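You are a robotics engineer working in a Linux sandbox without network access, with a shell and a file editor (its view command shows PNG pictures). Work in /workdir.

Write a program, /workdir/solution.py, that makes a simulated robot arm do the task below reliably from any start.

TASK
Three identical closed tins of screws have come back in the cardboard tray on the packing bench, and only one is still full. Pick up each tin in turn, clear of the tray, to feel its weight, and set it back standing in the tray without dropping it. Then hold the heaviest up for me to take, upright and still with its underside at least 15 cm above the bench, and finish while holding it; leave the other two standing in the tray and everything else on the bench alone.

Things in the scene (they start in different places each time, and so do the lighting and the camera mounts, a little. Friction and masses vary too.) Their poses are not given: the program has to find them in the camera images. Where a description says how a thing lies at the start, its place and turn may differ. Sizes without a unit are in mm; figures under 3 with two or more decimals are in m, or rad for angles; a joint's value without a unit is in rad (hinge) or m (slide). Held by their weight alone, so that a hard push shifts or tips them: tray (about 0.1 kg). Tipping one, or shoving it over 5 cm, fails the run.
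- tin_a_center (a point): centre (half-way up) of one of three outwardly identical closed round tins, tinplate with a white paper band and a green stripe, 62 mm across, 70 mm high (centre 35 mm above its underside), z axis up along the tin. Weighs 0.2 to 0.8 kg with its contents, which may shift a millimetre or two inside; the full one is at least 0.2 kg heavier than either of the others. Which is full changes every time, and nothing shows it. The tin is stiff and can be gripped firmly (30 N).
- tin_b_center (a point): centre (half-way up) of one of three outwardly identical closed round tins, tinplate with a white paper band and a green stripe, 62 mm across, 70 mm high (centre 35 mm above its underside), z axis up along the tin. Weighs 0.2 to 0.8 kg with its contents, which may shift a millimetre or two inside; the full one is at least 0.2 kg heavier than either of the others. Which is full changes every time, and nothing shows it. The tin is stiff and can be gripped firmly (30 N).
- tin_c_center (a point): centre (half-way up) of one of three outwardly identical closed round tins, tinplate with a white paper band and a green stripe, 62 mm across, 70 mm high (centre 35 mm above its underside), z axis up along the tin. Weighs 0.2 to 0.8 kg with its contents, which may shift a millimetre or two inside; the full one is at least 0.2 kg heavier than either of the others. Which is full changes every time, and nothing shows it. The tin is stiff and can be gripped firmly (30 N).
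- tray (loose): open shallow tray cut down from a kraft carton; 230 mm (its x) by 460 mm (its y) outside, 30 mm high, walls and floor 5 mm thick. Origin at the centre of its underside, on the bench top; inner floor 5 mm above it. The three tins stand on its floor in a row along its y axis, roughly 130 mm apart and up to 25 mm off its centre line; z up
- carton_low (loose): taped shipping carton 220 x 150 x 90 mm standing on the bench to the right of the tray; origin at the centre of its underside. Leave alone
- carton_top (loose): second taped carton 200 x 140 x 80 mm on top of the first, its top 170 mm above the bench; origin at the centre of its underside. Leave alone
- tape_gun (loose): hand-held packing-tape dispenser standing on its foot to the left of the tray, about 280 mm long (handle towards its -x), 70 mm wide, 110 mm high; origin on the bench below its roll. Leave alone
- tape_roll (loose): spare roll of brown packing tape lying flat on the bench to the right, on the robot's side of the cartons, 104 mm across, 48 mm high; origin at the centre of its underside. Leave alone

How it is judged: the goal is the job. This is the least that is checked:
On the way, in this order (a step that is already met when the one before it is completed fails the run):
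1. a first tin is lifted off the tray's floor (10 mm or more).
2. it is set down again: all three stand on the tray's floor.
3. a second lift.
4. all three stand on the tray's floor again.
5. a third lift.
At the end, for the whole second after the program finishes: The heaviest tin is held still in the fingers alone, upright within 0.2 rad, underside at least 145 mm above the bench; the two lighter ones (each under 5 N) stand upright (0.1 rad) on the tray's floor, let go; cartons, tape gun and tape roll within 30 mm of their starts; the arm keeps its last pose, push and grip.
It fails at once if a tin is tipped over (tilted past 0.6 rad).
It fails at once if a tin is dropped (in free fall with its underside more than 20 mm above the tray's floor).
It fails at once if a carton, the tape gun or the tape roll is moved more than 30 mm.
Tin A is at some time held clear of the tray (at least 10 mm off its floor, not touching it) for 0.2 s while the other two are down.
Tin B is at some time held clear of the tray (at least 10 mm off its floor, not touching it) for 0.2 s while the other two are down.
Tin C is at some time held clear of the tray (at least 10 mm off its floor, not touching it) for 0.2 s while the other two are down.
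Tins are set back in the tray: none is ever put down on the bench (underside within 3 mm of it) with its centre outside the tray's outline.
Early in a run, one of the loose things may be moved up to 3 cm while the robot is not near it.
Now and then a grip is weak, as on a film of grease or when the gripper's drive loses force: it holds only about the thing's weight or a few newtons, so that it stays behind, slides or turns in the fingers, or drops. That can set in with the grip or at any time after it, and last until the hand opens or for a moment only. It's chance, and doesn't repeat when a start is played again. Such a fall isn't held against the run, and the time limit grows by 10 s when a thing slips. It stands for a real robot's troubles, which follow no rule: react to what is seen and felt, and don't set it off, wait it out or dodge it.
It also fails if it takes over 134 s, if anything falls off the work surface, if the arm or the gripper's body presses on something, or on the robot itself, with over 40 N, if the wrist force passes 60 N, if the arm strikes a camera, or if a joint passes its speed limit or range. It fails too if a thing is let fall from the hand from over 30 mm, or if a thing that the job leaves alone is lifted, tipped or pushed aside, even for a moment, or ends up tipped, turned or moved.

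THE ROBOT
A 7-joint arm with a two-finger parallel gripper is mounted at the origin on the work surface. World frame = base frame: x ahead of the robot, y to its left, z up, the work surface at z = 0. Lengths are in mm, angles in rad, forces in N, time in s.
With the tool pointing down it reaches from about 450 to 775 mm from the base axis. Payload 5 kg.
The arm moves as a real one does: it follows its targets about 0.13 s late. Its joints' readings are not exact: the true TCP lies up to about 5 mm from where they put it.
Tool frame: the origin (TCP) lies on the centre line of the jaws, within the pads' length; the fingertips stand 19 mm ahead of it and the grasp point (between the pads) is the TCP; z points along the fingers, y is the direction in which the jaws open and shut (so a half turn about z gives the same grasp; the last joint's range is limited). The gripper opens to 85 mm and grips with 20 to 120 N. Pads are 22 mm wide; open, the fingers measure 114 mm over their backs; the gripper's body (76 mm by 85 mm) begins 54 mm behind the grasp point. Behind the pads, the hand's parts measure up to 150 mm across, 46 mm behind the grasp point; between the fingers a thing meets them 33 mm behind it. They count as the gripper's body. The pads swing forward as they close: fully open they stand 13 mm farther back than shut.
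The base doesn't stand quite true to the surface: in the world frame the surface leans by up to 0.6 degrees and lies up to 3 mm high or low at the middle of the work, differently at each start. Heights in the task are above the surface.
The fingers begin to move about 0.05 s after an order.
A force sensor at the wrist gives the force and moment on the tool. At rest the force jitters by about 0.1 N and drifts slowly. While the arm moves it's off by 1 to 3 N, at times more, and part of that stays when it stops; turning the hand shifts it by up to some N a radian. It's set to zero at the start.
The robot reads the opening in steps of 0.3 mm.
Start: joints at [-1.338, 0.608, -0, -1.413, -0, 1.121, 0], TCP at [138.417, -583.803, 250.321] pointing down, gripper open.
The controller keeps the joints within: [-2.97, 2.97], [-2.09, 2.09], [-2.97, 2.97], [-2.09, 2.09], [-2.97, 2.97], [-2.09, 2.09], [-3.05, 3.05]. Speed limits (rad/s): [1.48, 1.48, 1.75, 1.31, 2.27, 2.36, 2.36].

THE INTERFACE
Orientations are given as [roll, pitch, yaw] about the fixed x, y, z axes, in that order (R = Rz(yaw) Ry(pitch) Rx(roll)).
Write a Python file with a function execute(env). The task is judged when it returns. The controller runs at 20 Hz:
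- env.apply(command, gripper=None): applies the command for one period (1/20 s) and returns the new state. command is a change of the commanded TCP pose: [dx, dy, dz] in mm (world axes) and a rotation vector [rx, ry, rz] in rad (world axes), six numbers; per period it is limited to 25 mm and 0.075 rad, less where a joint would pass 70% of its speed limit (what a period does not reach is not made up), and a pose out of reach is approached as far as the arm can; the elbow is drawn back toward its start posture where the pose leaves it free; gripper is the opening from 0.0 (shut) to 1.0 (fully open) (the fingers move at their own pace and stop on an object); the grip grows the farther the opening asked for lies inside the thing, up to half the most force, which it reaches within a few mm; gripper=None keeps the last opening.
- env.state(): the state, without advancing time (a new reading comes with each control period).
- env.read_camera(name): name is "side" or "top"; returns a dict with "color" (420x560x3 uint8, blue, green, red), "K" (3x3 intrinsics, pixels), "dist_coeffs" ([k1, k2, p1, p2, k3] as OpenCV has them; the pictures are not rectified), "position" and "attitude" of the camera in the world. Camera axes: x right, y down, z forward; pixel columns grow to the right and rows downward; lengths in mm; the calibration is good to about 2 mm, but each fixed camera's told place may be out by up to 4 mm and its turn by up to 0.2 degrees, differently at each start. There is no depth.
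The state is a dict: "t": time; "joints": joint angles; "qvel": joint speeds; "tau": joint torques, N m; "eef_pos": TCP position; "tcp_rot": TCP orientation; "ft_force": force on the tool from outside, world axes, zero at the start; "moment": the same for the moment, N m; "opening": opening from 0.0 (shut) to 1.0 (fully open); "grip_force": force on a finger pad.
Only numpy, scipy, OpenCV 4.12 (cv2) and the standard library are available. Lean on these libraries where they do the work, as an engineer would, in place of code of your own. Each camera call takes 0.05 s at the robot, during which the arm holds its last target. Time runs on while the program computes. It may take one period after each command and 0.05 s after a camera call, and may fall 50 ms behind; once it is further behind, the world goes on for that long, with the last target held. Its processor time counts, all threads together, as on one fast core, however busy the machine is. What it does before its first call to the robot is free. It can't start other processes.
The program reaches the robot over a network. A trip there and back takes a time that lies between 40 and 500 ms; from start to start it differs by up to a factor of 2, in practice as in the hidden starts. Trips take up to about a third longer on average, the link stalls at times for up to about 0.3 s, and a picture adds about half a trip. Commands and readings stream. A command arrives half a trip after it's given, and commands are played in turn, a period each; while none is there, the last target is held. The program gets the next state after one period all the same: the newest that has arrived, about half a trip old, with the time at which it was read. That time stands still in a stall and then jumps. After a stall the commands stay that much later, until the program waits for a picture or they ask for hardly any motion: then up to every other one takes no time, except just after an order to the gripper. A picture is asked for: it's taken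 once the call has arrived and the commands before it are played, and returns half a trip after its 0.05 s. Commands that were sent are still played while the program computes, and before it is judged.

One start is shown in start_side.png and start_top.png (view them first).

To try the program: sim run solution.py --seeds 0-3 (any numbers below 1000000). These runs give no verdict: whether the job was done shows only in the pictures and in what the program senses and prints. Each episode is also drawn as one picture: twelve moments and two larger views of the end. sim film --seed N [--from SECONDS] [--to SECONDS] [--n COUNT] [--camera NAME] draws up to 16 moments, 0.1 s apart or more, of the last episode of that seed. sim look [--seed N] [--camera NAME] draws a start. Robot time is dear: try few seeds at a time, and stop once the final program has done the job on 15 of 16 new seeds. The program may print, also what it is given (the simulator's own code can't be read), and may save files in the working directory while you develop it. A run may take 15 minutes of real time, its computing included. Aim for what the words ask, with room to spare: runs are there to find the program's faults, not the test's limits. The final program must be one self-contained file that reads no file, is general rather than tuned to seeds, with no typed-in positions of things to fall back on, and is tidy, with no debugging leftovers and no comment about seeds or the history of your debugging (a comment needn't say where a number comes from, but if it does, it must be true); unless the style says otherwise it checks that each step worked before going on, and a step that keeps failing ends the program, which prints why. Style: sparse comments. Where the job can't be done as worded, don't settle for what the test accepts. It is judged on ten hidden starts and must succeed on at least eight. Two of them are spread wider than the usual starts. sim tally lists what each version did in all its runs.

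View /workdir/start_side.png

View /workdir/start_top.png

```bash
cd /workdir; ls -la; sim --help; sim run --help; sim look --help; sim film --help; nproc; python3 -V
```

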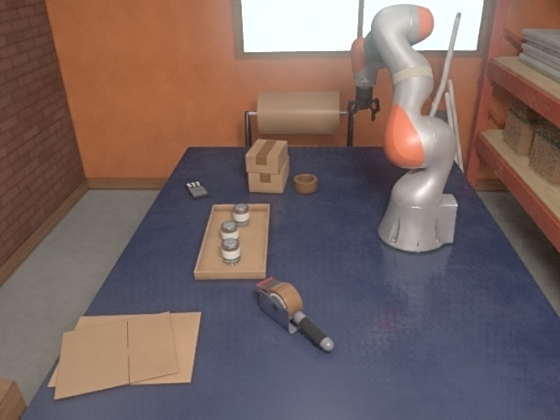

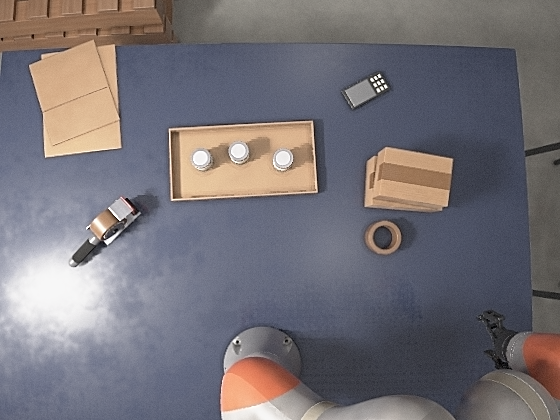

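```text
total 636
drwxr-xr-x  3 agent agent   4096 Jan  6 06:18 .
drwxr-xr-x 23 root  root    4096 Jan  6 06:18 ..
drwxr-xr-x  2 agent agent   4096 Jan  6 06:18 pics
-rw-r--r--  1 agent agent 290441 Jan  1  1970 start_side.png
-rw-r--r--  1 agent agent 344781 Jan  1  1970 start_top.png
usage: sim [-h] {run,look,film,tally} ...

positional arguments:
  {run,look,film,tally}

options:
  -h, --help            show this help message and exit
usage: sim run [-h] [--seeds SEEDS] [--film] program

positional arguments:
  program

options:
  -h, --help     show this help message and exit
  --seeds SEEDS
  --film
usage: sim look [-h] [--seed SEED] [--camera CAMERA]

options:
  -h, --help       show this help message and exit
  --seed SEED
  --camera CAMERA
usage: sim film [-h] [--seed SEED] [--from START] [--to STOP] [--n N]
                [--camera CAMERA]

options:
  -h, --help       show this help message and exit
  --seed SEED
  --from START
  --to STOP
  --n N
  --camera CAMERA
4
Python 3.13.15
```

```bash
cd /workdir; for s in 1 2 3; do sim look --seed $s --camera top; done; sim look --seed 1; ls pics; sim tally
cat > probe.py <<'E'
import numpy as np, cv2, pickle, time
def execute(env):
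    s=env.state(); print(s)
    d={}
    for n in ("top","side"):
        c=env.read_camera(n); d[n]=c
        print(n,{k:v for k,v in c.items() if k!='color'}, env.state()['t'])
    pickle.dump(d,open('/workdir/data/cap_%d.pkl'%(time.time()*1000),'wb'))
E
mkdir -p data; sim run probe.py --seeds 0; ls data
```

```text
picture: /workdir/pics/look_1.png
picture: /workdir/pics/look_2.png
picture: /workdir/pics/look_3.png
picture: /workdir/pics/look_4.png
look_1.png
look_2.png
look_3.png
look_4.png
no runs yet
seed 0: ran (2.26 s)
  peaks (forces smoothed over 0.04 s; joint_speed as a share of its limit): {'wrist_N': 0.03, 'joint_speed': 0.0}
  printed:
    {'t': 0.0, 'joints': array([-1.33800533e+00,  6.07797217e-01,  1.01290885e-05, -1.41319762e+00,
           -2.29911807e-08,  1.12058709e+00,  1.00121747e-05]), 'qvel': array([-0.00383829, -0.00174701, -0.00318929, -0.00031266,  0.00191398,
            0.00626517,  0.00055523]), 'tau': array([-5.91083418e-02, -5.80845573e+01, -5.62580815e-01,  2.39021481e+01,
           -6.47458219e-01, -1.26818054e-03,  6.11566175e-03]), 'eef_pos': array([ 138.42027033, -583.80743439,  250.32362345]), 'tcp_rot': array([-3.14158689e+00, -1.07317365e-05, -1.33800702e+00]), 'ft_force': array([0., 0., 0.]), 'moment': array([-0.00263328, -0.0017033 , -0.00396087]), 'grip_force': 0.0, 'opening': 1.001592505854801}
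    top {'K': array([[391.66983772,   0.        , 273.52119678],
           [  0.        , 391.66983772, 207.34190663],
           [  0.        ,   0.        ,   1.        ]]), 'dist_coeffs': array([-0.08667618,  0.        ,  0.        ,  0.        ,  0.        ]), 'position': array([ 397.05161906,  -37.84198815, 1234.57338539]), 'attitude': array([-3.06739409,  0.0062546 , -1.55826638])} 0.3417
    side {'K': array([[470.93073229,   0.        , 277.19089141],
           [  0.        , 470.93073229, 209.29353351],
           [  0.        ,   0.        ,   1.        ]]), 'dist_coeffs': array([-0.05460977,  0.        ,  0.        ,  0.        ,  0.        ]), 'position': array([ 355.45358756, 1483.79020266,  955.00045044]), 'attitude': array([-2.09196125,  0.00546102, -3.05874777])} 0.8167
1 run
cap_1799216377074.pkl
```

```bash
cd /workdir; python3 -c "
import cv2,numpy as np,pickle,glob
ims=[cv2.imread(f'pics/look_{i}.png') for i in range(1,5)]
print([i.shape for i in ims])
d=pickle.load(open(glob.glob('data/*')[0],'rb'))
a=cv2.resize(d['top']['color'][100:220,150:340],None,fx=6,fy=6,interpolation=cv2.INTER_CUBIC)
b=cv2.resize(d['side']['color'][180:300,140:330],None,fx=6,fy=6,interpolation=cv2.INTER_CUBIC)
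cv2.imwrite('z.png',np.vstack([a,b]))
"; ls pics
```

View /workdir/z.png

View /workdir/pics/look_4.png

View /workdir/pics/look_2.png

```text
[(420, 560, 3), (420, 560, 3), (420, 560, 3), (420, 560, 3)]
look_1.png
look_2.png
look_3.png
look_4.png
```

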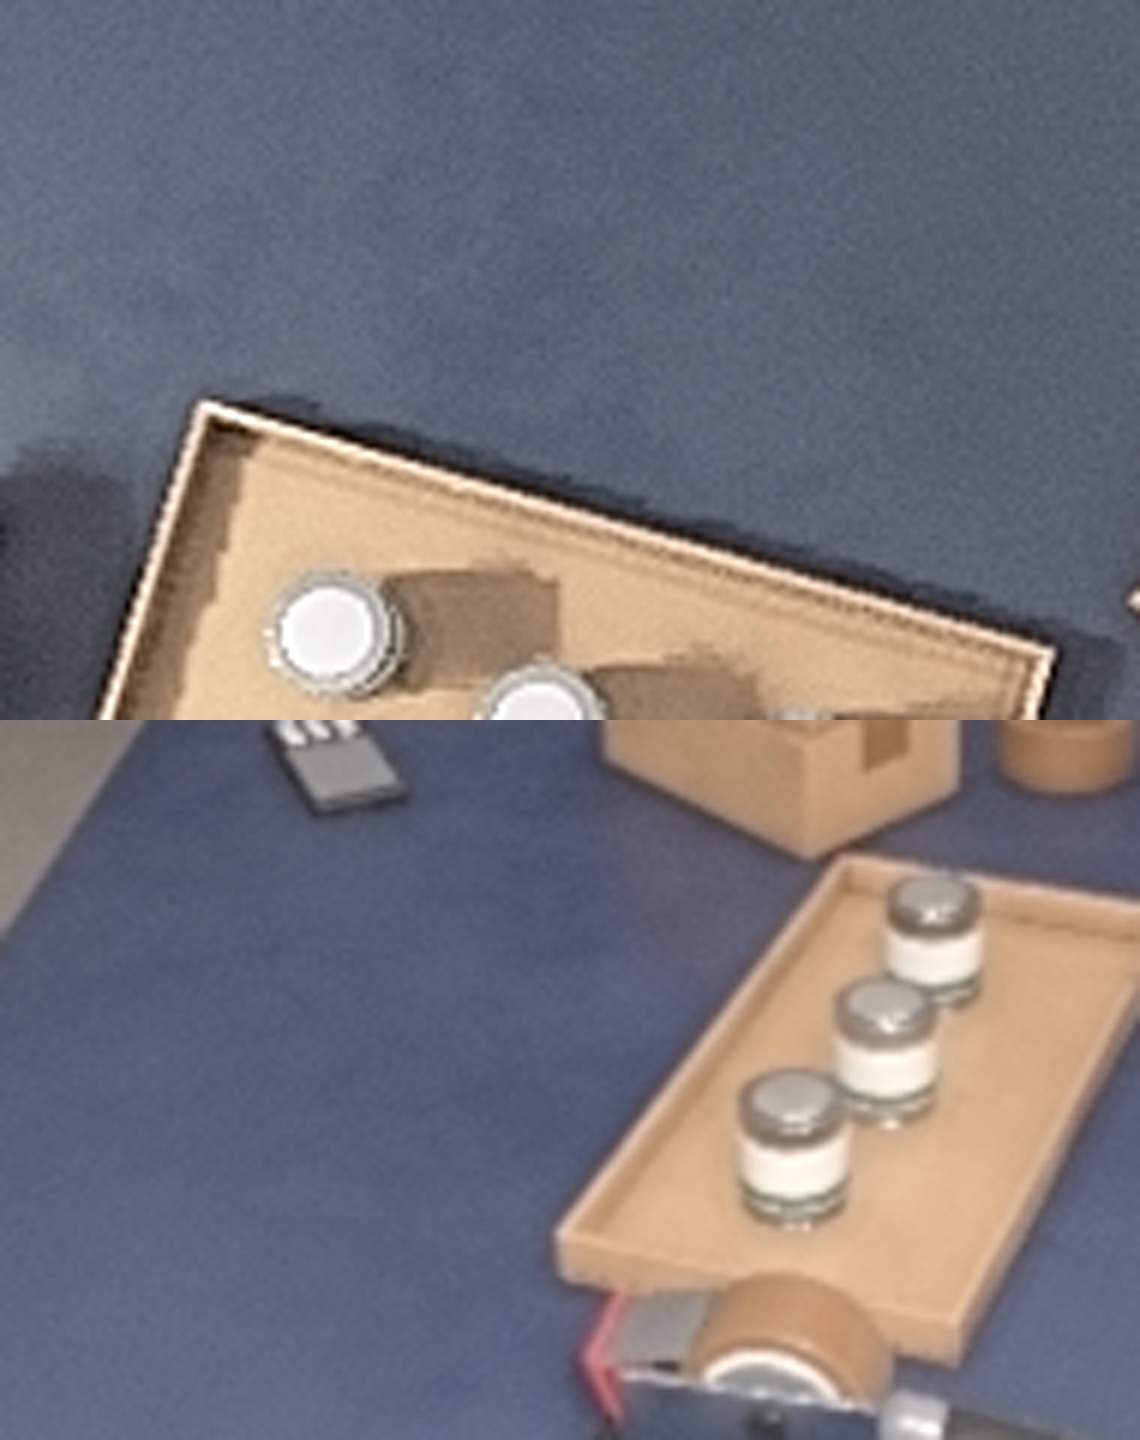

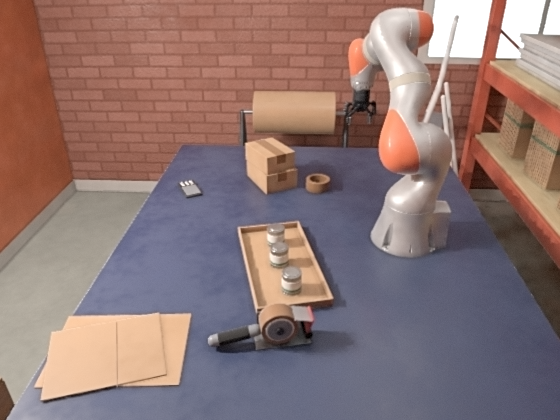

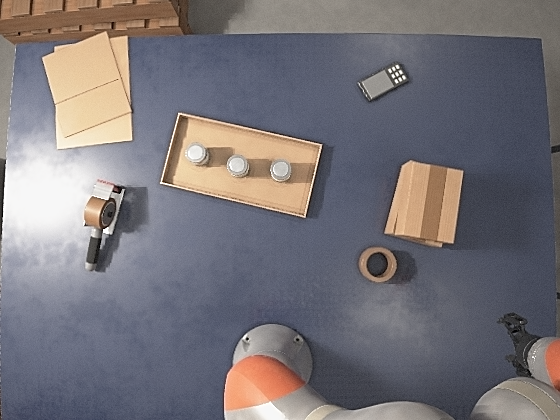

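```bash
cd /workdir; mkdir -p looks; time (for s in $(seq 10 45); do p=$(sim look --seed $s --camera top | awk '{print $2}'); mv $p looks/top_$s.png; done); python3 -c "
import cv2,numpy as np
ims=[cv2.imread(f'looks/top_{i}.png')[60:300,90:450] for i in range(10,46)]
cv2.imwrite('z.png',np.vstack([np.hstack(ims[i*5:i*5+5]) for i in range(7)]))
"
```

View /workdir/z.png

```text

real	2m40.232s
user	0m1.581s
sys	0m0.821s
```

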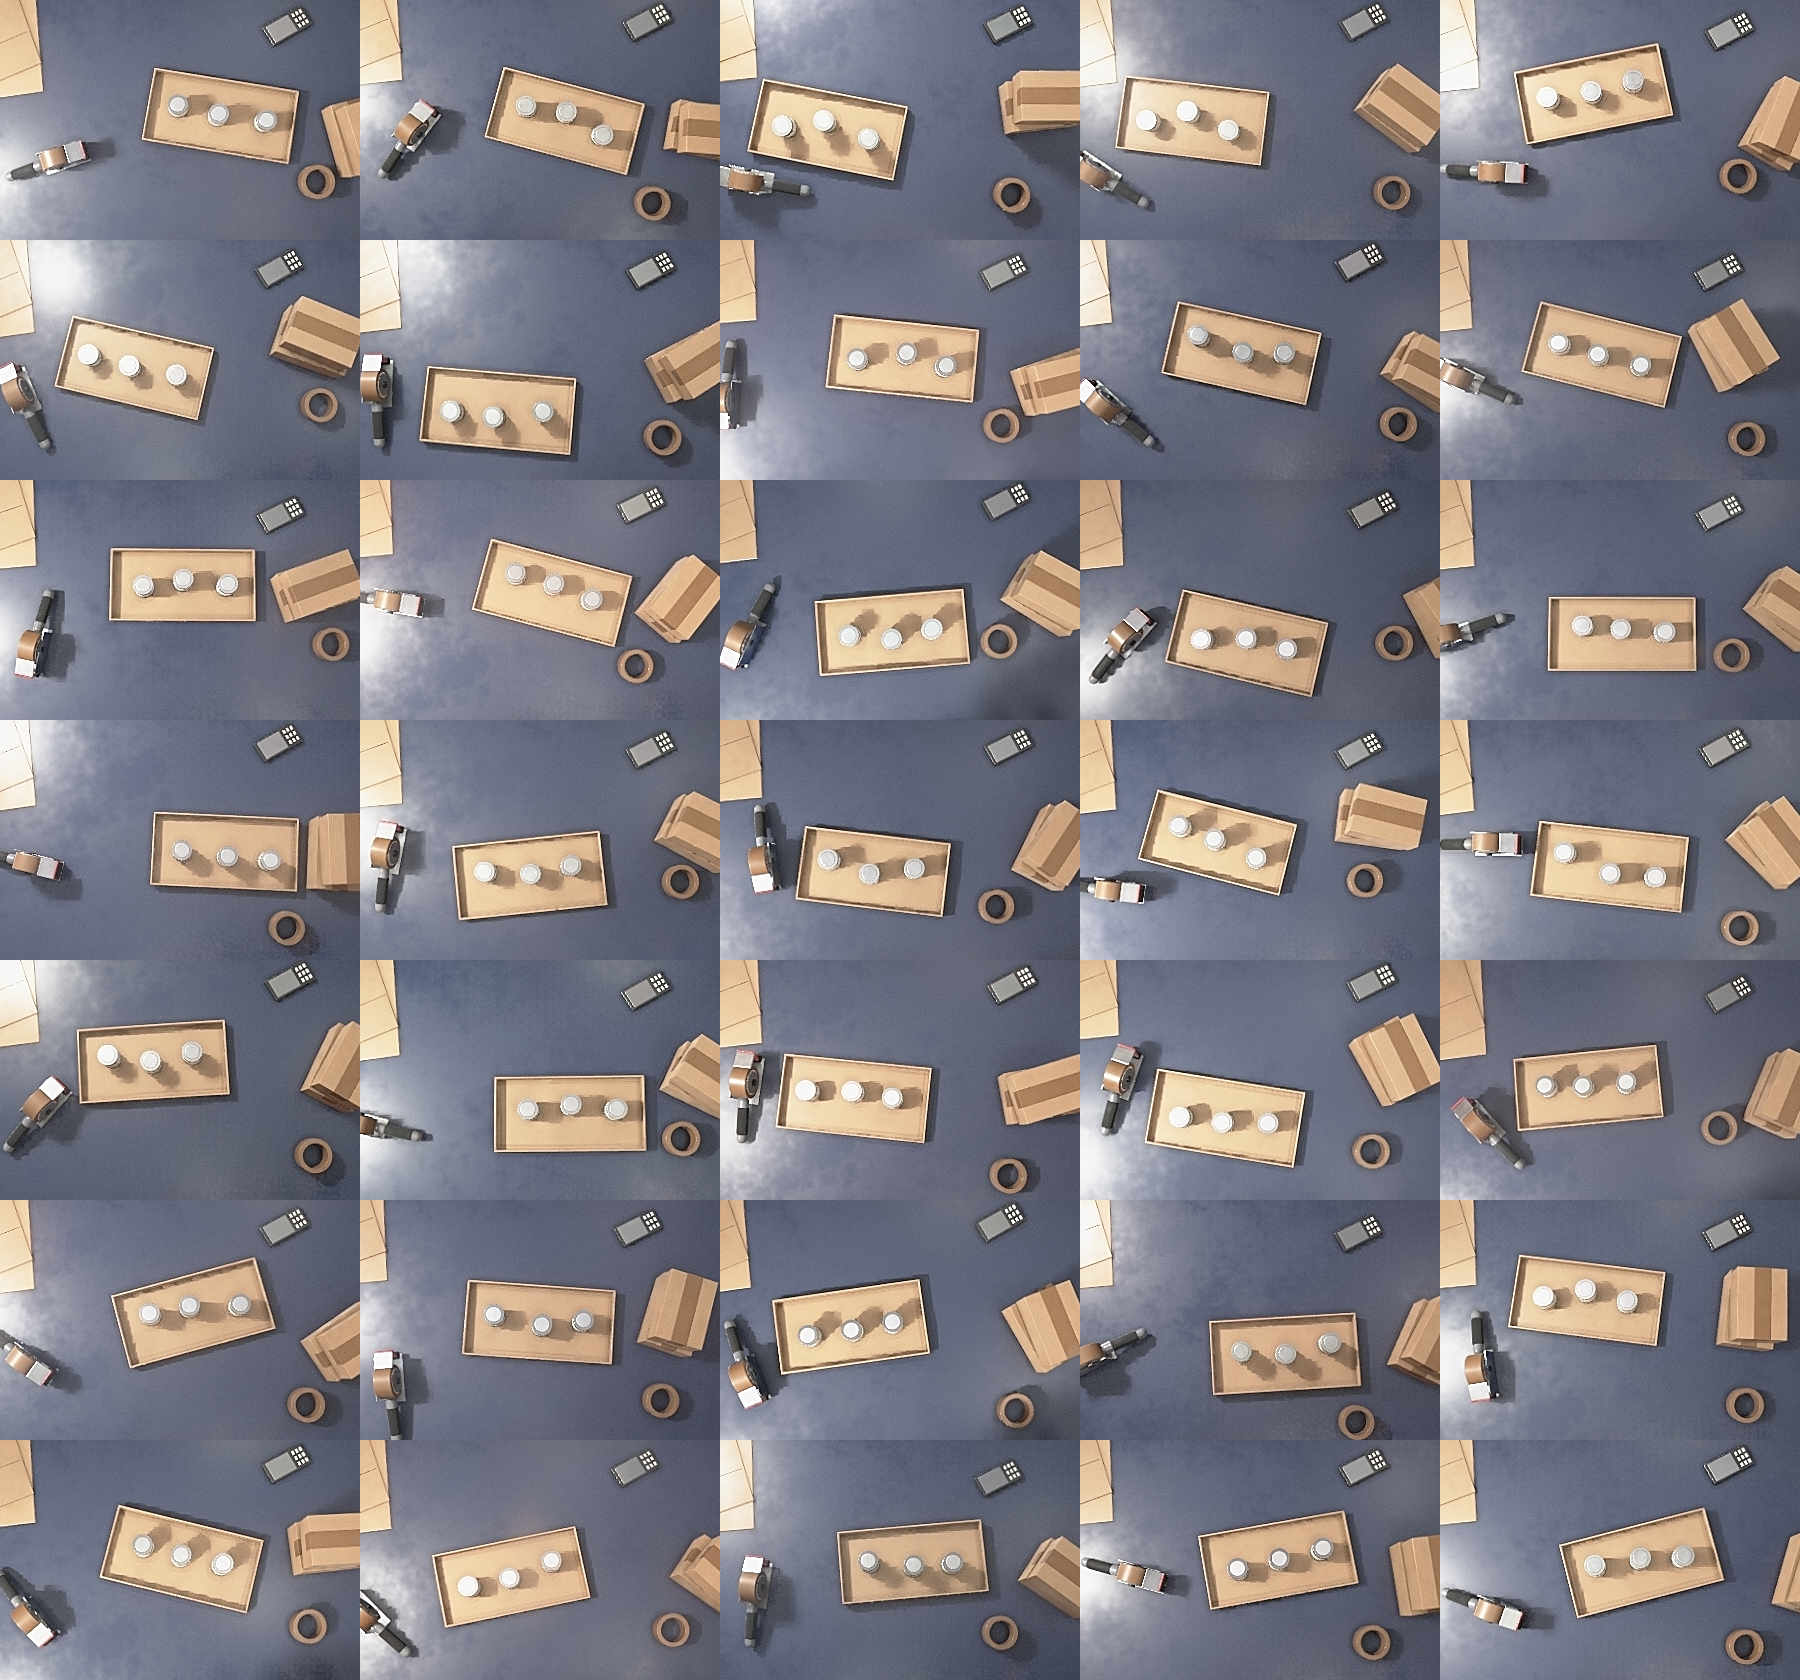

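```bash
cd /workdir; cat > vis.py <<'E'
import numpy as np, cv2
from scipy import ndimage
from scipy.spatial.transform import Rotation
LID_Z=75.; TIN_R=31.
def project(cam, pts):
    rot = Rotation.from_euler("xyz", cam["attitude"]).as_matrix()
    local = (np.asarray(pts, float) - cam["position"]) @ rot
    xy = local[..., :2] / local[..., 2:]
    r2 = (xy ** 2).sum(-1, keepdims=True)
    k1, k2, _, _, k3 = cam["dist_coeffs"]
    xy = xy * (1 + r2 * (k1 + r2 * (k2 + r2 * k3)))
    return xy * np.diag(cam["K"])[:2] + cam["K"][:2, 2]
def plan_view(cam, xs, ys, z):
    gx, gy = np.meshgrid(xs, ys, indexing="ij")
    px = project(cam, np.dstack([gx, gy, np.full_like(gx, z)])).astype(np.float32)
    return cv2.remap(cam["color"], px, None, cv2.INTER_CUBIC).astype(np.float32)
def warmth(img):
    return (img[..., 2] - img[..., 0]) / (img[..., 2] + img[..., 0] + 20)
def cands(cam):
    step=4.
    xs,ys=np.arange(250,900,step),np.arange(-500,500,step)
    w=warmth(plan_view(cam,xs,ys,LID_Z))
    g=np.arange(-15,16)*step; gx,gy=np.meshgrid(g,g,indexing='ij'); r=np.hypot(gx,gy); a=np.arctan2(gy,gx)
    mean=lambda im,m: cv2.filter2D(im,-1,(m/m.sum()).astype(np.float32))
    ring=np.sort([mean(w,(r>38)&(r<54)&(np.cos(a-b)>0.9)) for b in np.arange(8)*np.pi/4],axis=0)
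    sc=ring[1]-mean(np.abs(w),r<28)
    out=[]
    for _ in range(5):
        i,j=np.unravel_index(sc.argmax(),sc.shape); out.append((xs[i],ys[j],sc[i,j]))
        sc[max(i-14,0):i+15,max(j-14,0):j+15]=-1
    return np.array(out)
if __name__=="__main__":
    import pickle,glob
    cam=pickle.load(open(glob.glob('data/cap*')[0],'rb'))['top']; tiles=[]
    for s in range(10,46):
        cam['color']=cv2.imread(f'looks/top_{s}.png'); c=cands(cam)
        print(s,c[:,2].round(2),np.hypot(*c[:3,:2].T).round(),c[:3,1])
        for x,y,_ in c[:3]: tiles.append(plan_view(cam,x+np.arange(-50,50,.6),y+np.arange(-50,50,.6),75).clip(0,255))
    cv2.imwrite('z.png',np.vstack([np.hstack(tiles[i*9:i*9+9]) for i in range(8)]).astype(np.uint8))
E
python3 vis.py
```

View /workdir/z.png

```text
10 [0.18 0.18 0.16 0.08 0.02] [632. 601. 614.] [-272. -132.   -8.]
11 [0.17 0.17 0.15 0.08 0.01] [559. 598. 607.] [-200.  -96.   28.]
12 [0.15 0.14 0.14 0.08 0.01] [516. 602. 643.] [ 76. 216. 340.]
13 [0.16 0.12 0.07 0.07 0.02] [539. 627. 645.] [ 76. 200. 324.]
14 [0.16 0.14 0.1  0.09 0.01] [692. 658. 662.] [-56.  72. 204.]
15 [0.14 0.12 0.1  0.08 0.02] [522. 563. 634.] [ -4. 136. 260.]
16 [0.17 0.16 0.15 0.08 0.04] [415. 412. 479.] [-28. 120. 248.]
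17 [0.16 0.16 0.14 0.08 0.01] [571. 587. 578.] [-152.  -36.  116.]
18 [0.18 0.18 0.17 0.07 0.  ] [593. 591. 665.] [-88.  36. 172.]
19 [0.17 0.16 0.15 0.07 0.  ] [555. 584. 637.] [-76.  52. 168.]
20 [0.17 0.16 0.15 0.06 0.02] [630. 634. 618.] [ -24. -156.   96.]
21 [0.15 0.14 0.12 0.08 0.01] [595. 621. 649.] [-172.  -56.   60.]
22 [0.16 0.16 0.15 0.07 0.01] [495. 450. 478.] [-112.    8.  136.]
23 [0.18 0.18 0.16 0.09 0.04] [433. 450. 472.] [-96.  20. 156.]
24 [0.17 0.16 0.16 0.08 0.  ] [497. 482. 499.] [-148.  -20.   92.]
25 [0.16 0.16 0.15 0.07 0.02] [580. 541. 535.] [-284. -156.  -24.]
26 [0.16 0.16 0.14 0.11 0.03] [466. 502. 492.] [   8. -108.  144.]
27 [0.18 0.16 0.15 0.05 0.01] [485. 472. 543.] [-56.  72. 196.]
28 [0.15 0.14 0.14 0.05 0.01] [514. 579. 647.] [ -8. 120. 228.]
29 [0.17 0.16 0.16 0.08 0.01] [473. 466. 550.] [-120.   12.  148.]
30 [0.16 0.16 0.15 0.08 0.02] [652. 626. 669.] [-52.  72. 200.]
31 [0.18 0.17 0.16 0.08 0.01] [540. 506. 478.] [-244. -108.   20.]
32 [0.17 0.15 0.12 0.09 0.03] [514. 545. 596.] [  4. 128. 264.]
33 [0.15 0.14 0.11 0.06 0.02] [440. 448. 504.] [-44.  92. 220.]
34 [0.16 0.16 0.15 0.07 0.  ] [559. 554. 584.] [-36.  96. 208.]
35 [0.17 0.17 0.15 0.1  0.01] [645. 612. 591.] [-196.  -44.   76.]
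36 [0.18 0.18 0.16 0.07 0.02] [584. 551. 594.] [-144.  -24.  120.]
37 [0.17 0.16 0.15 0.09 0.01] [558. 549. 580.] [  4. 128. 260.]
38 [0.17 0.17 0.16 0.1  0.04] [548. 475. 471.] [-228.  -92.   36.]
39 [0.18 0.17 0.14 0.09 0.01] [627. 664. 670.] [-36.  88. 216.]
40 [0.16 0.15 0.15 0.09 0.01] [572. 582. 618.] [-144.  -20.   96.]
41 [0.15 0.15 0.14 0.08 0.  ] [519. 568. 524.] [ 72. -52. 196.]
42 [0.15 0.15 0.15 0.05 0.03] [584. 553. 567.] [-172.  -60.   76.]
43 [0.18 0.18 0.17 0.08 0.  ] [636. 575. 540.] [-204.  -76.   48.]
44 [0.18 0.17 0.16 0.09 0.01] [617. 580. 554.] [-204.  -80.   64.]
45 [0.18 0.17 0.16 0.06 0.  ] [618. 597. 626.] [-12. 112. 240.]
```

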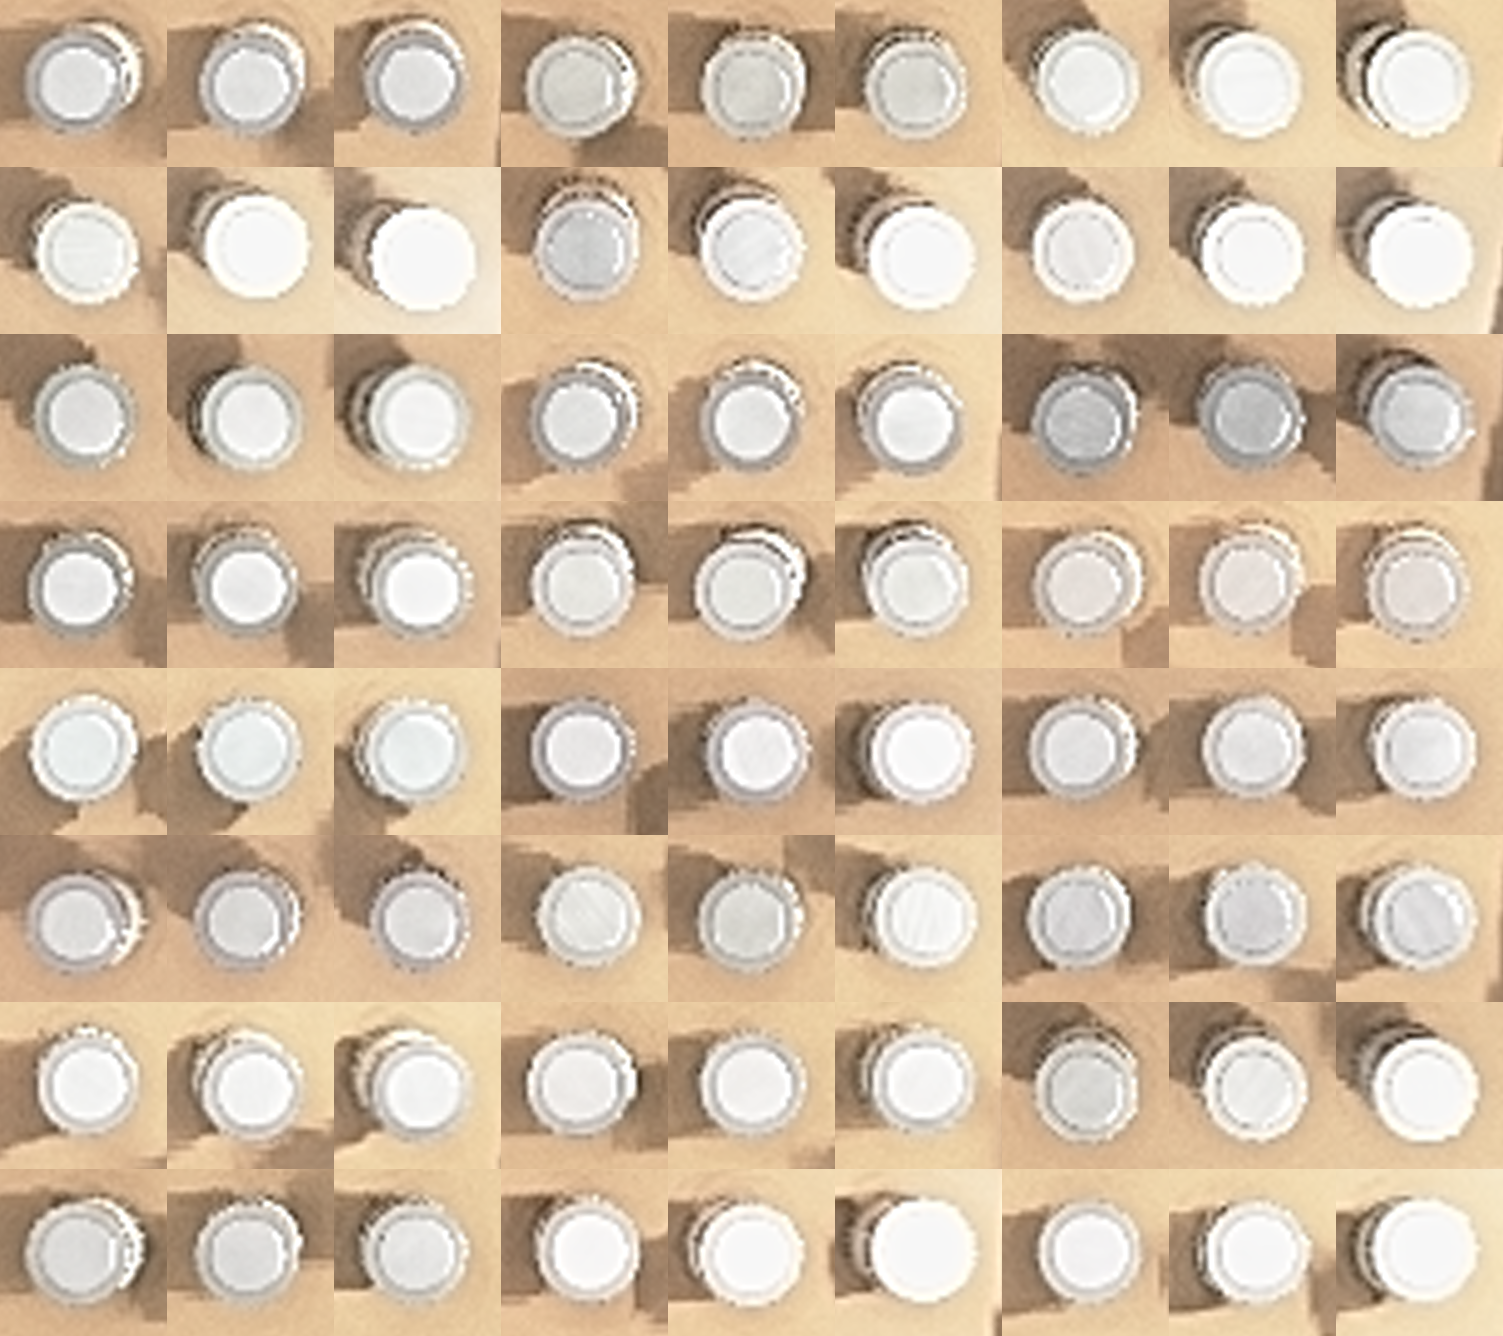

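```bash
cd /workdir; cat > vis2.py <<'E'
import itertools
import cv2
import numpy as np
from scipy import ndimage
from scipy.spatial.transform import Rotation
LID_Z=75.; TIN_R=31.
def project(cam, pts):
    rot = Rotation.from_euler("xyz", cam["attitude"]).as_matrix()
    local = (np.asarray(pts, float) - cam["position"]) @ rot
    xy = local[..., :2] / local[..., 2:]
    r2 = (xy ** 2).sum(-1, keepdims=True)
    k1, k2, _, _, k3 = cam["dist_coeffs"]
    xy = xy * (1 + r2 * (k1 + r2 * (k2 + r2 * k3)))
    return xy * np.diag(cam["K"])[:2] + cam["K"][:2, 2]
def plan_view(cam, xs, ys, z):
    gx, gy = np.meshgrid(xs, ys, indexing="ij")
    px = project(cam, np.dstack([gx, gy, np.full_like(gx, z)])).astype(np.float32)
    return cv2.remap(cam["color"], px, None, cv2.INTER_CUBIC).astype(np.float32)
def warmth(img):
    return (img[..., 2] - img[..., 0]) / (img[..., 2] + img[..., 0] + 20)
def masked_mean(img, mask):
    return cv2.filter2D(img, -1, (mask / mask.sum()).astype(np.float32))
def lid_candidates(cam):
    step = 4.0
    xs, ys = np.arange(250, 900, step), np.arange(-550, 550, step)
    view = plan_view(cam, xs, ys, LID_Z)
    warm, blue = warmth(view), view[..., 0]
    gx, gy = np.mgrid[-14:15, -14:15] * step
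    radius, angle = np.hypot(gx, gy), np.arctan2(gy, gx)
    disc, ring = radius < 27, (radius > 38) & (radius < 54)
    sectors = [masked_mean(warm, ring & (np.cos(angle - a) > 0.9)) for a in np.arange(8) * np.pi / 4]
    around = np.sort(sectors, axis=0)[1]
    score = (around - masked_mean(np.abs(warm), disc)) / (np.abs(around) + 0.04)
    score[masked_mean(blue, disc) < 0.9 * masked_mean(blue, ring)] = 0
    found = []
    while score.max() > 0.25 and len(found) < 8:
        i, j = np.unravel_index(score.argmax(), score.shape)
        found.append((xs[i], ys[j], score[i, j]))
        score[max(i - 13, 0):i + 14, max(j - 13, 0):j + 14] = 0
    return np.array(found)
def refine_lid(cam, xy):
    span = np.arange(-50.0, 51.0)
    view = cv2.GaussianBlur(plan_view(cam, xy[0] + span, xy[1] + span, LID_Z), None, 1.0)
    angles = np.linspace(0, 2 * np.pi, 48, endpoint=False)
    rays = np.array([np.cos(angles), np.sin(angles)])
    shifts = np.mgrid[-14:15, -14:15].reshape(2, -1)
    def circle(img, r):
        return ndimage.map_coordinates(img, 50 + shifts[:, :, None] + r * rays[:, None], order=1)
    warm, blue = warmth(view), view[..., 0]
    hue_edge = (circle(warm, TIN_R + 2.5) - circle(warm, TIN_R - 2.5)).clip(0).mean(1)
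    blue_edge = np.sqrt((circle(blue, TIN_R - 2.5) - circle(blue, TIN_R + 2.5)).clip(0)).mean(1)
    fit = hue_edge / hue_edge.max() + blue_edge / blue_edge.max()
    return xy + np.average(shifts, axis=1, weights=(fit - 0.95 * fit.max()).clip(0))
def find_tins(cam):
    best, best_score = None, 0
    for trio in itertools.combinations(lid_candidates(cam), 3):
        trio = np.array(sorted(trio, key=lambda c: c[1]))
        gaps = np.linalg.norm(np.diff(trio[:, :2], axis=0), axis=1)
        if gaps.min() > 58 and gaps.max() < 230 and trio[:, 2].sum() > best_score:
            best, best_score = trio[:, :2], trio[:, 2].sum()
    return None if best is None else np.array([refine_lid(cam, xy) for xy in best])
E
cat > t.py <<'E'
from vis2 import *
import pickle,glob,time
cam=pickle.load(open(glob.glob('data/cap*')[0],'rb'))['top']; tiles=[]
for s in range(10,46):
    cam['color']=cv2.imread(f'looks/top_{s}.png'); t=time.process_time(); c=find_tins(cam); t=time.process_time()-t
    print(s,lid_candidates(cam)[:,2].round(2),round(t,2))
    for x,y in c:
        im=plan_view(cam,x+np.arange(-50,50,.6),y+np.arange(-50,50,.6),75).clip(0,255).astype(np.uint8)
        cv2.circle(im,(83,83),52,(0,0,255),1); tiles.append(im)
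cv2.imwrite('z.png',np.vstack([np.hstack(tiles[i*9:i*9+9]) for i in range(8)]))
E
python3 t.py
```

View /workdir/z.png

```text
10 [0.77 0.77 0.74] 0.18
11 [0.71 0.71 0.69] 0.17
12 [0.74 0.74 0.74] 0.16
13 [0.75 0.73 0.63] 0.15
14 [0.76 0.75 0.69] 0.15
15 [0.73 0.73 0.71] 0.15
16 [0.76 0.75 0.75] 0.16
17 [0.73 0.73 0.72] 0.17
18 [0.78 0.78 0.77 0.25] 0.18
19 [0.75 0.74 0.74] 0.14
20 [0.74 0.74 0.74] 0.15
21 [0.66 0.64 0.62] 0.16
22 [0.77 0.77 0.76] 0.14
23 [0.77 0.77 0.76] 0.16
24 [0.75 0.75 0.74] 0.16
25 [0.73 0.72 0.71] 0.16
26 [0.73 0.73 0.71] 0.15
27 [0.77 0.75 0.75] 0.15
28 [0.74 0.72 0.72] 0.15
29 [0.76 0.75 0.75] 0.15
30 [0.76 0.74 0.72] 0.15
31 [0.75 0.74 0.74] 0.14
32 [0.75 0.75 0.73] 0.15
33 [0.75 0.74 0.72] 0.17
34 [0.72 0.71 0.69] 0.15
35 [0.76 0.75 0.74] 0.18
36 [0.79 0.78 0.78] 0.15
37 [0.76 0.75 0.74] 0.13
38 [0.71 0.7  0.7 ] 0.13
39 [0.78 0.78 0.76] 0.15
40 [0.75 0.72 0.72] 0.13
41 [0.75 0.73 0.69] 0.12
42 [0.72 0.71 0.71] 0.17
43 [0.76 0.75 0.75] 0.17
44 [0.77 0.76 0.75] 0.14
45 [0.77 0.76 0.74] 0.13
```

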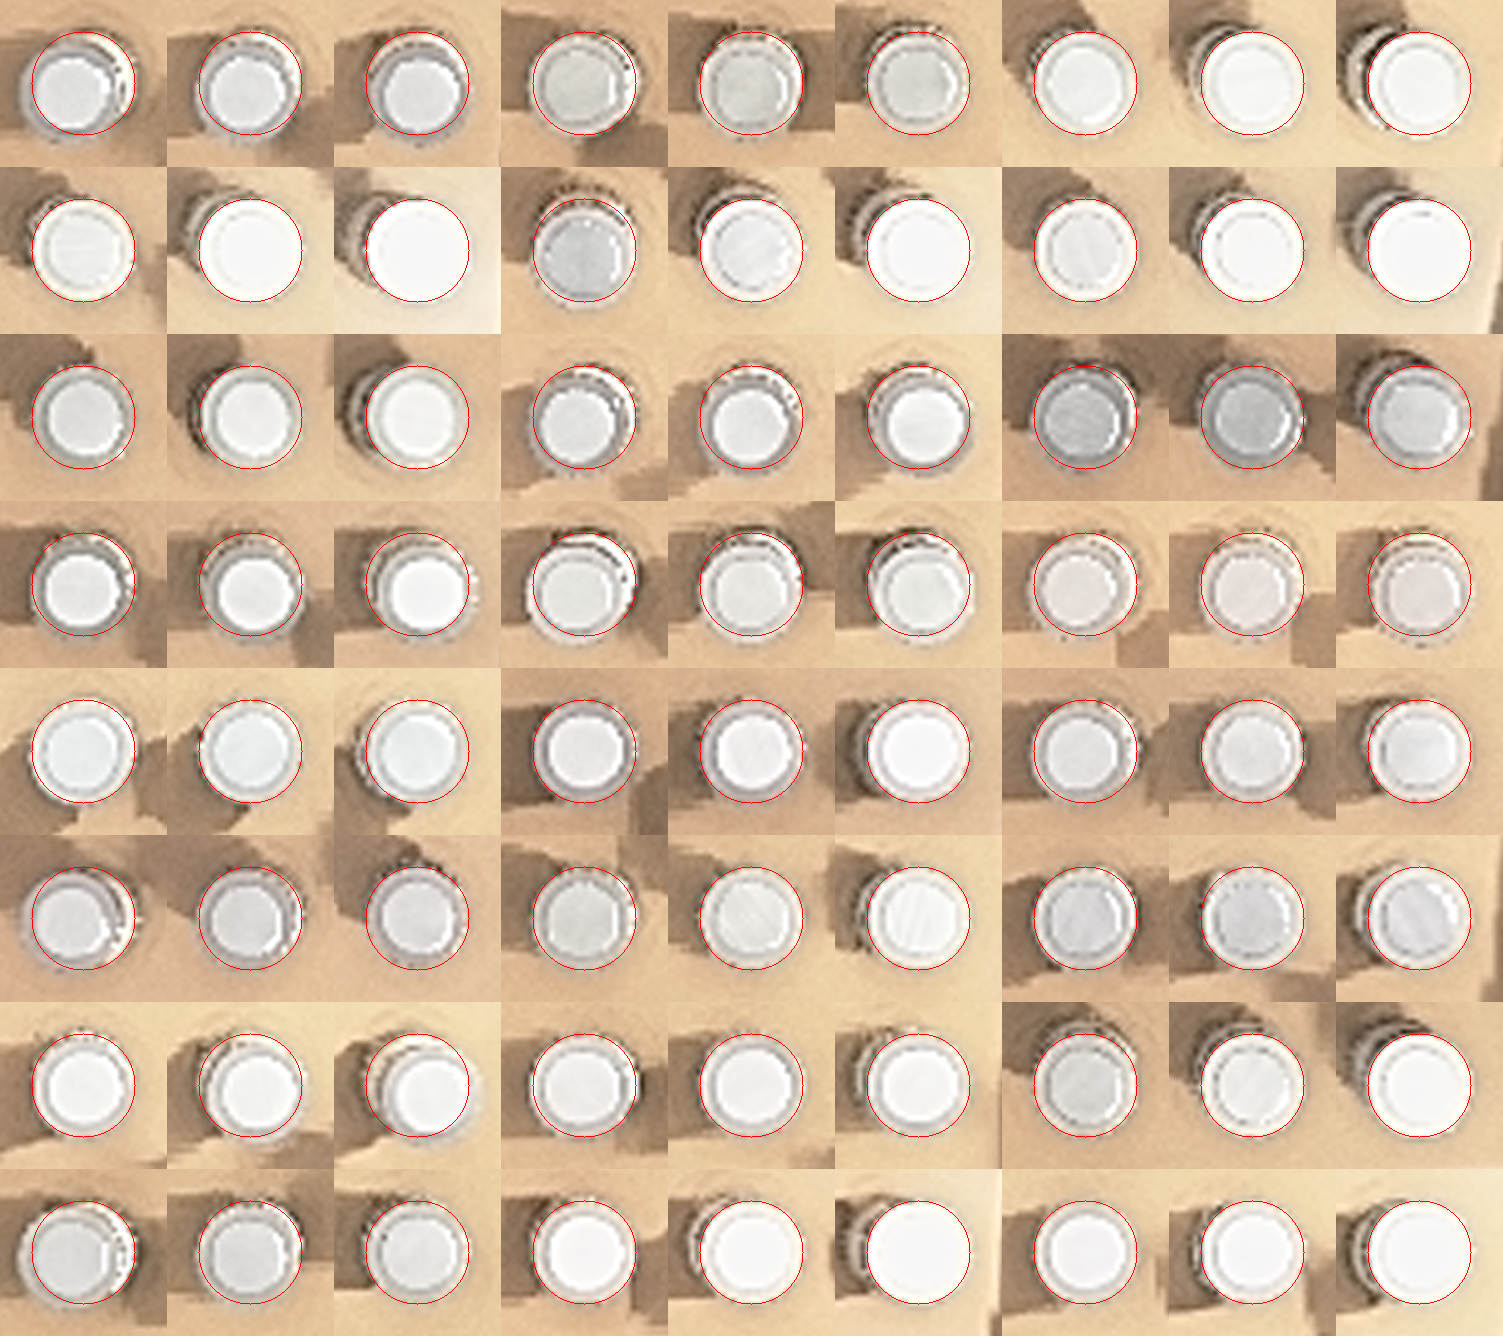

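```bash
cd /workdir; python3 - <<'E'
s=open('vis2.py').read()
s=s.replace("    angles = np.linspace(0, 2 * np.pi, 48, endpoint=False)\n","    away = xy - cam[\"position\"][:2]\n    angles = np.arctan2(away[1], away[0]) + np.linspace(-1.8, 1.8, 36)\n")
open('vis2.py','w').write(s)
E
python3 t.py >/dev/null
cat vis2.py > exp.py; cat >> exp.py <<'E'
import pickle,time
def execute(env):
    L=[];I=[];tag=['']
    s=env.state(); pos=s['eef_pos'].copy(); yaw=[s['tcp_rot'][2]]
    def step(d=(0,0,0),r=0,g=None):
        s=env.apply([*d,0,0,r],g); pos[:]+=d; yaw[0]+=r; L.append((tag[0],pos.copy(),g,s)); return s
    def wait(n,g=None):
        for _ in range(n): s=step(g=g)
        return s
    def move(p,T,y=None):
        p0=pos.copy(); y0=yaw[0]; y=y0 if y is None else y; n=int(T*20)
        for k in range(1,n+1):
            u=(1-np.cos(np.pi*k/n))/2; step(p0+(np.array(p)-p0)*u-pos,y0+(y-y0)*u-yaw[0])
    def pic(t):
        I.append((t,env.state(),env.read_camera('top'),env.read_camera('side')))
    pic('start'); tins=find_tins(I[0][2]); print(tins)
    d=tins[2]-tins[0]; Y=np.arctan2(d[1],d[0])-np.pi
    tag[0]='transit'; move([400,-380,260],2.,Y); wait(8); pic('look')
    for i,(x,y) in enumerate(tins):
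        tag[0]='over'; move([x,y,260 if i==0 else 130],2); move([x,y,130],1.2 if i==0 else .1); wait(15); pic('hover')
        tag[0]='down'; move([x,y,53],2.5); tag[0]='base'; wait(25)
        if i==0:
            tag[0]='elift'; move([x,y,90],1); tag[0]='ehold'; wait(25); tag[0]='elower'; move([x,y,53],1.5); tag[0]='base2'; wait(25)
            for g in np.arange(.78,.64,-.015): tag[0]='g%.3f'%g; wait(10,g)
        else: tag[0]='close'; wait(25,.66)
        tag[0]='gripped'; wait(10); pic('gripped')
        tag[0]='lift'; move([x,y,90],1); tag[0]='hold'; wait(35)
        if i==2:
            tag[0]='high'; move([x,y,235],2); tag[0]='hhold'; wait(25); pic('high'); tag[0]='back'; move([x,y,90],2); tag[0]='hold2'; wait(25)
        tag[0]='lower'; move([x,y,53],2); tag[0]='set'; wait(20)
        if i==1:
            for k in range(3): tag[0]='press%d'%k; move(pos-[0,0,.5],.1); wait(14)
        tag[0]='open'; wait(25,1.); tag[0]='up'; move([x,y,130],1); wait(10)
    tag[0]='away'; move([*pos[:2],260],1.2); move([400,-380,260],2.5); wait(8); pic('end'); print(find_tins(I[-1][2]))
    pickle.dump((L,I),open('/workdir/data/exp_%d.pkl'%time.time(),'wb'))
E
```

View /workdir/z.png

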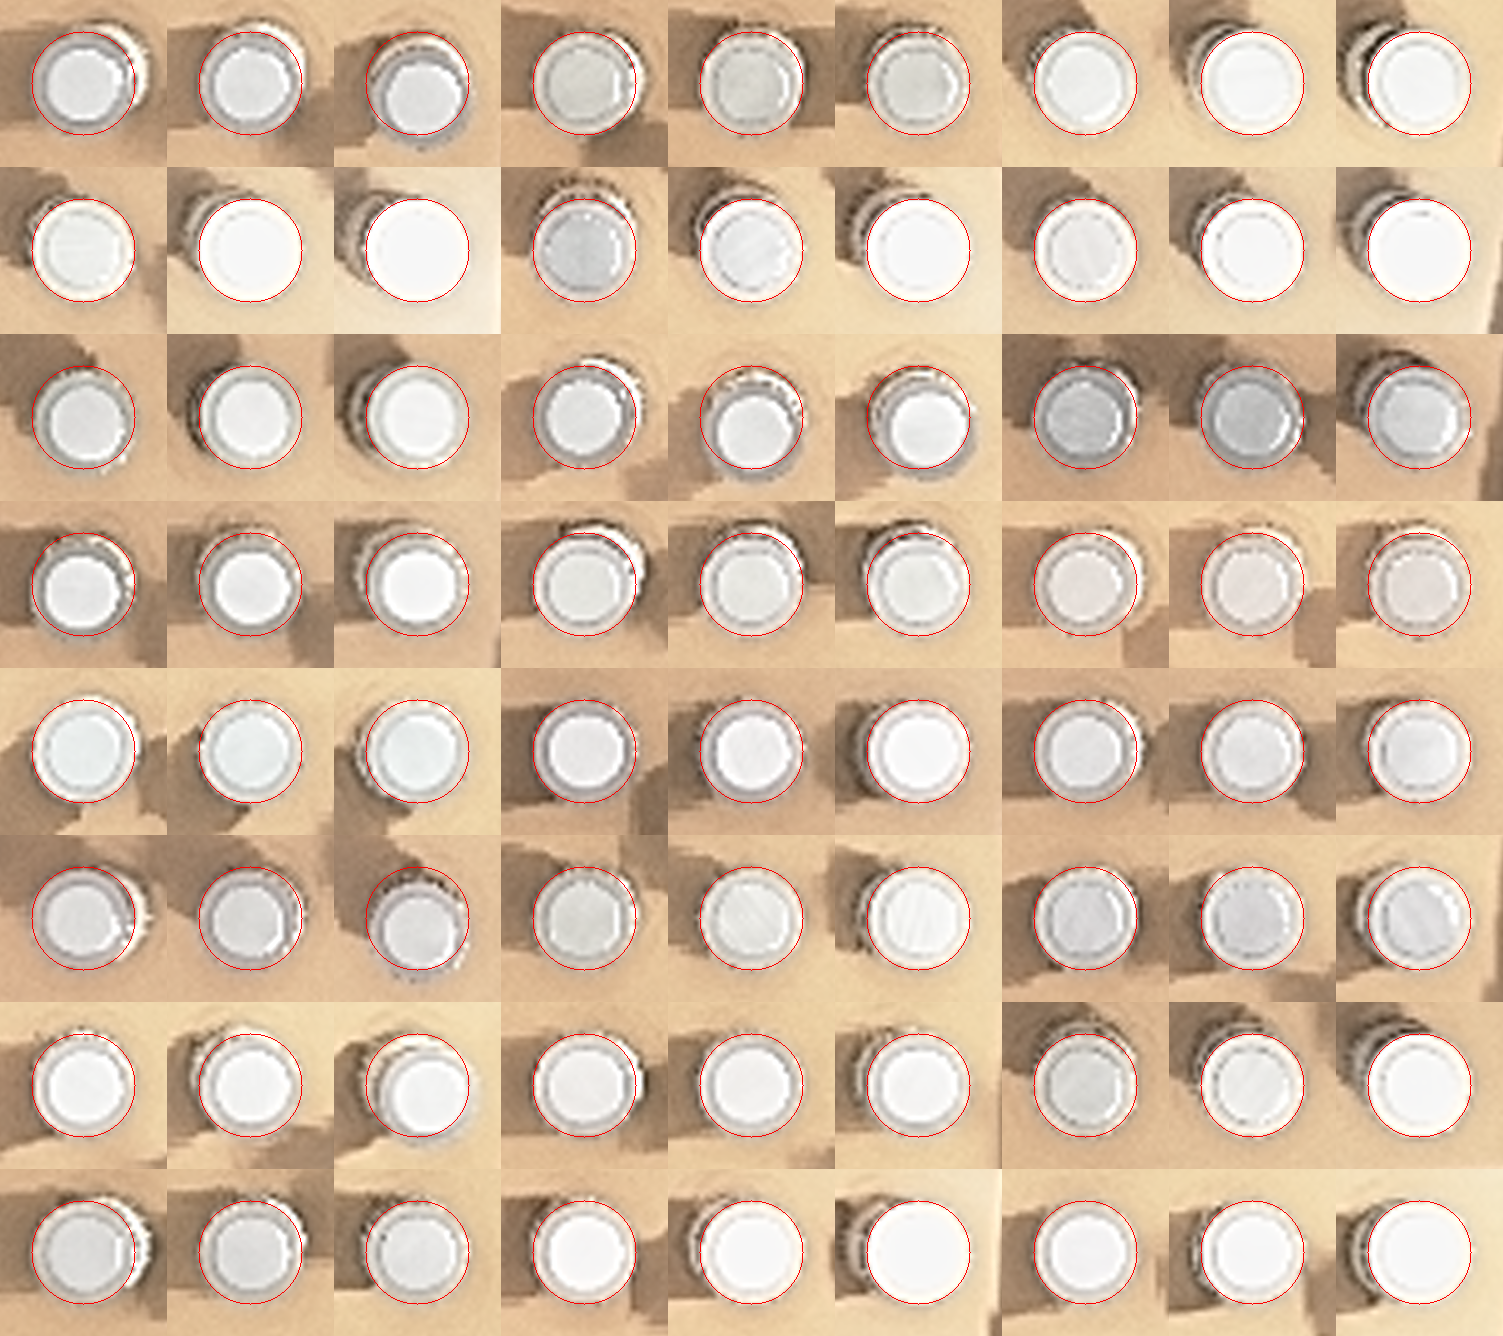

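```bash
cd /workdir; python3 - <<'E'
import re
for f in ('vis2.py','exp.py'):
    s=open(f).read()
    a=s.index("    warm, blue = warmth(view), view[..., 0]\n    hue_edge"); b=s.index("    return xy + np.average")
    s=s[:a]+"    warm = warmth(view)\n    fit = (circle(warm, TIN_R + 3) - circle(warm, TIN_R - 3)).mean(1)\n"+s[b:]
    s=s.replace("0.95 * fit.max()","0.9 * fit.max()")
    open(f,'w').write(s)
E
python3 t.py >/dev/null
```

View /workdir/z.png

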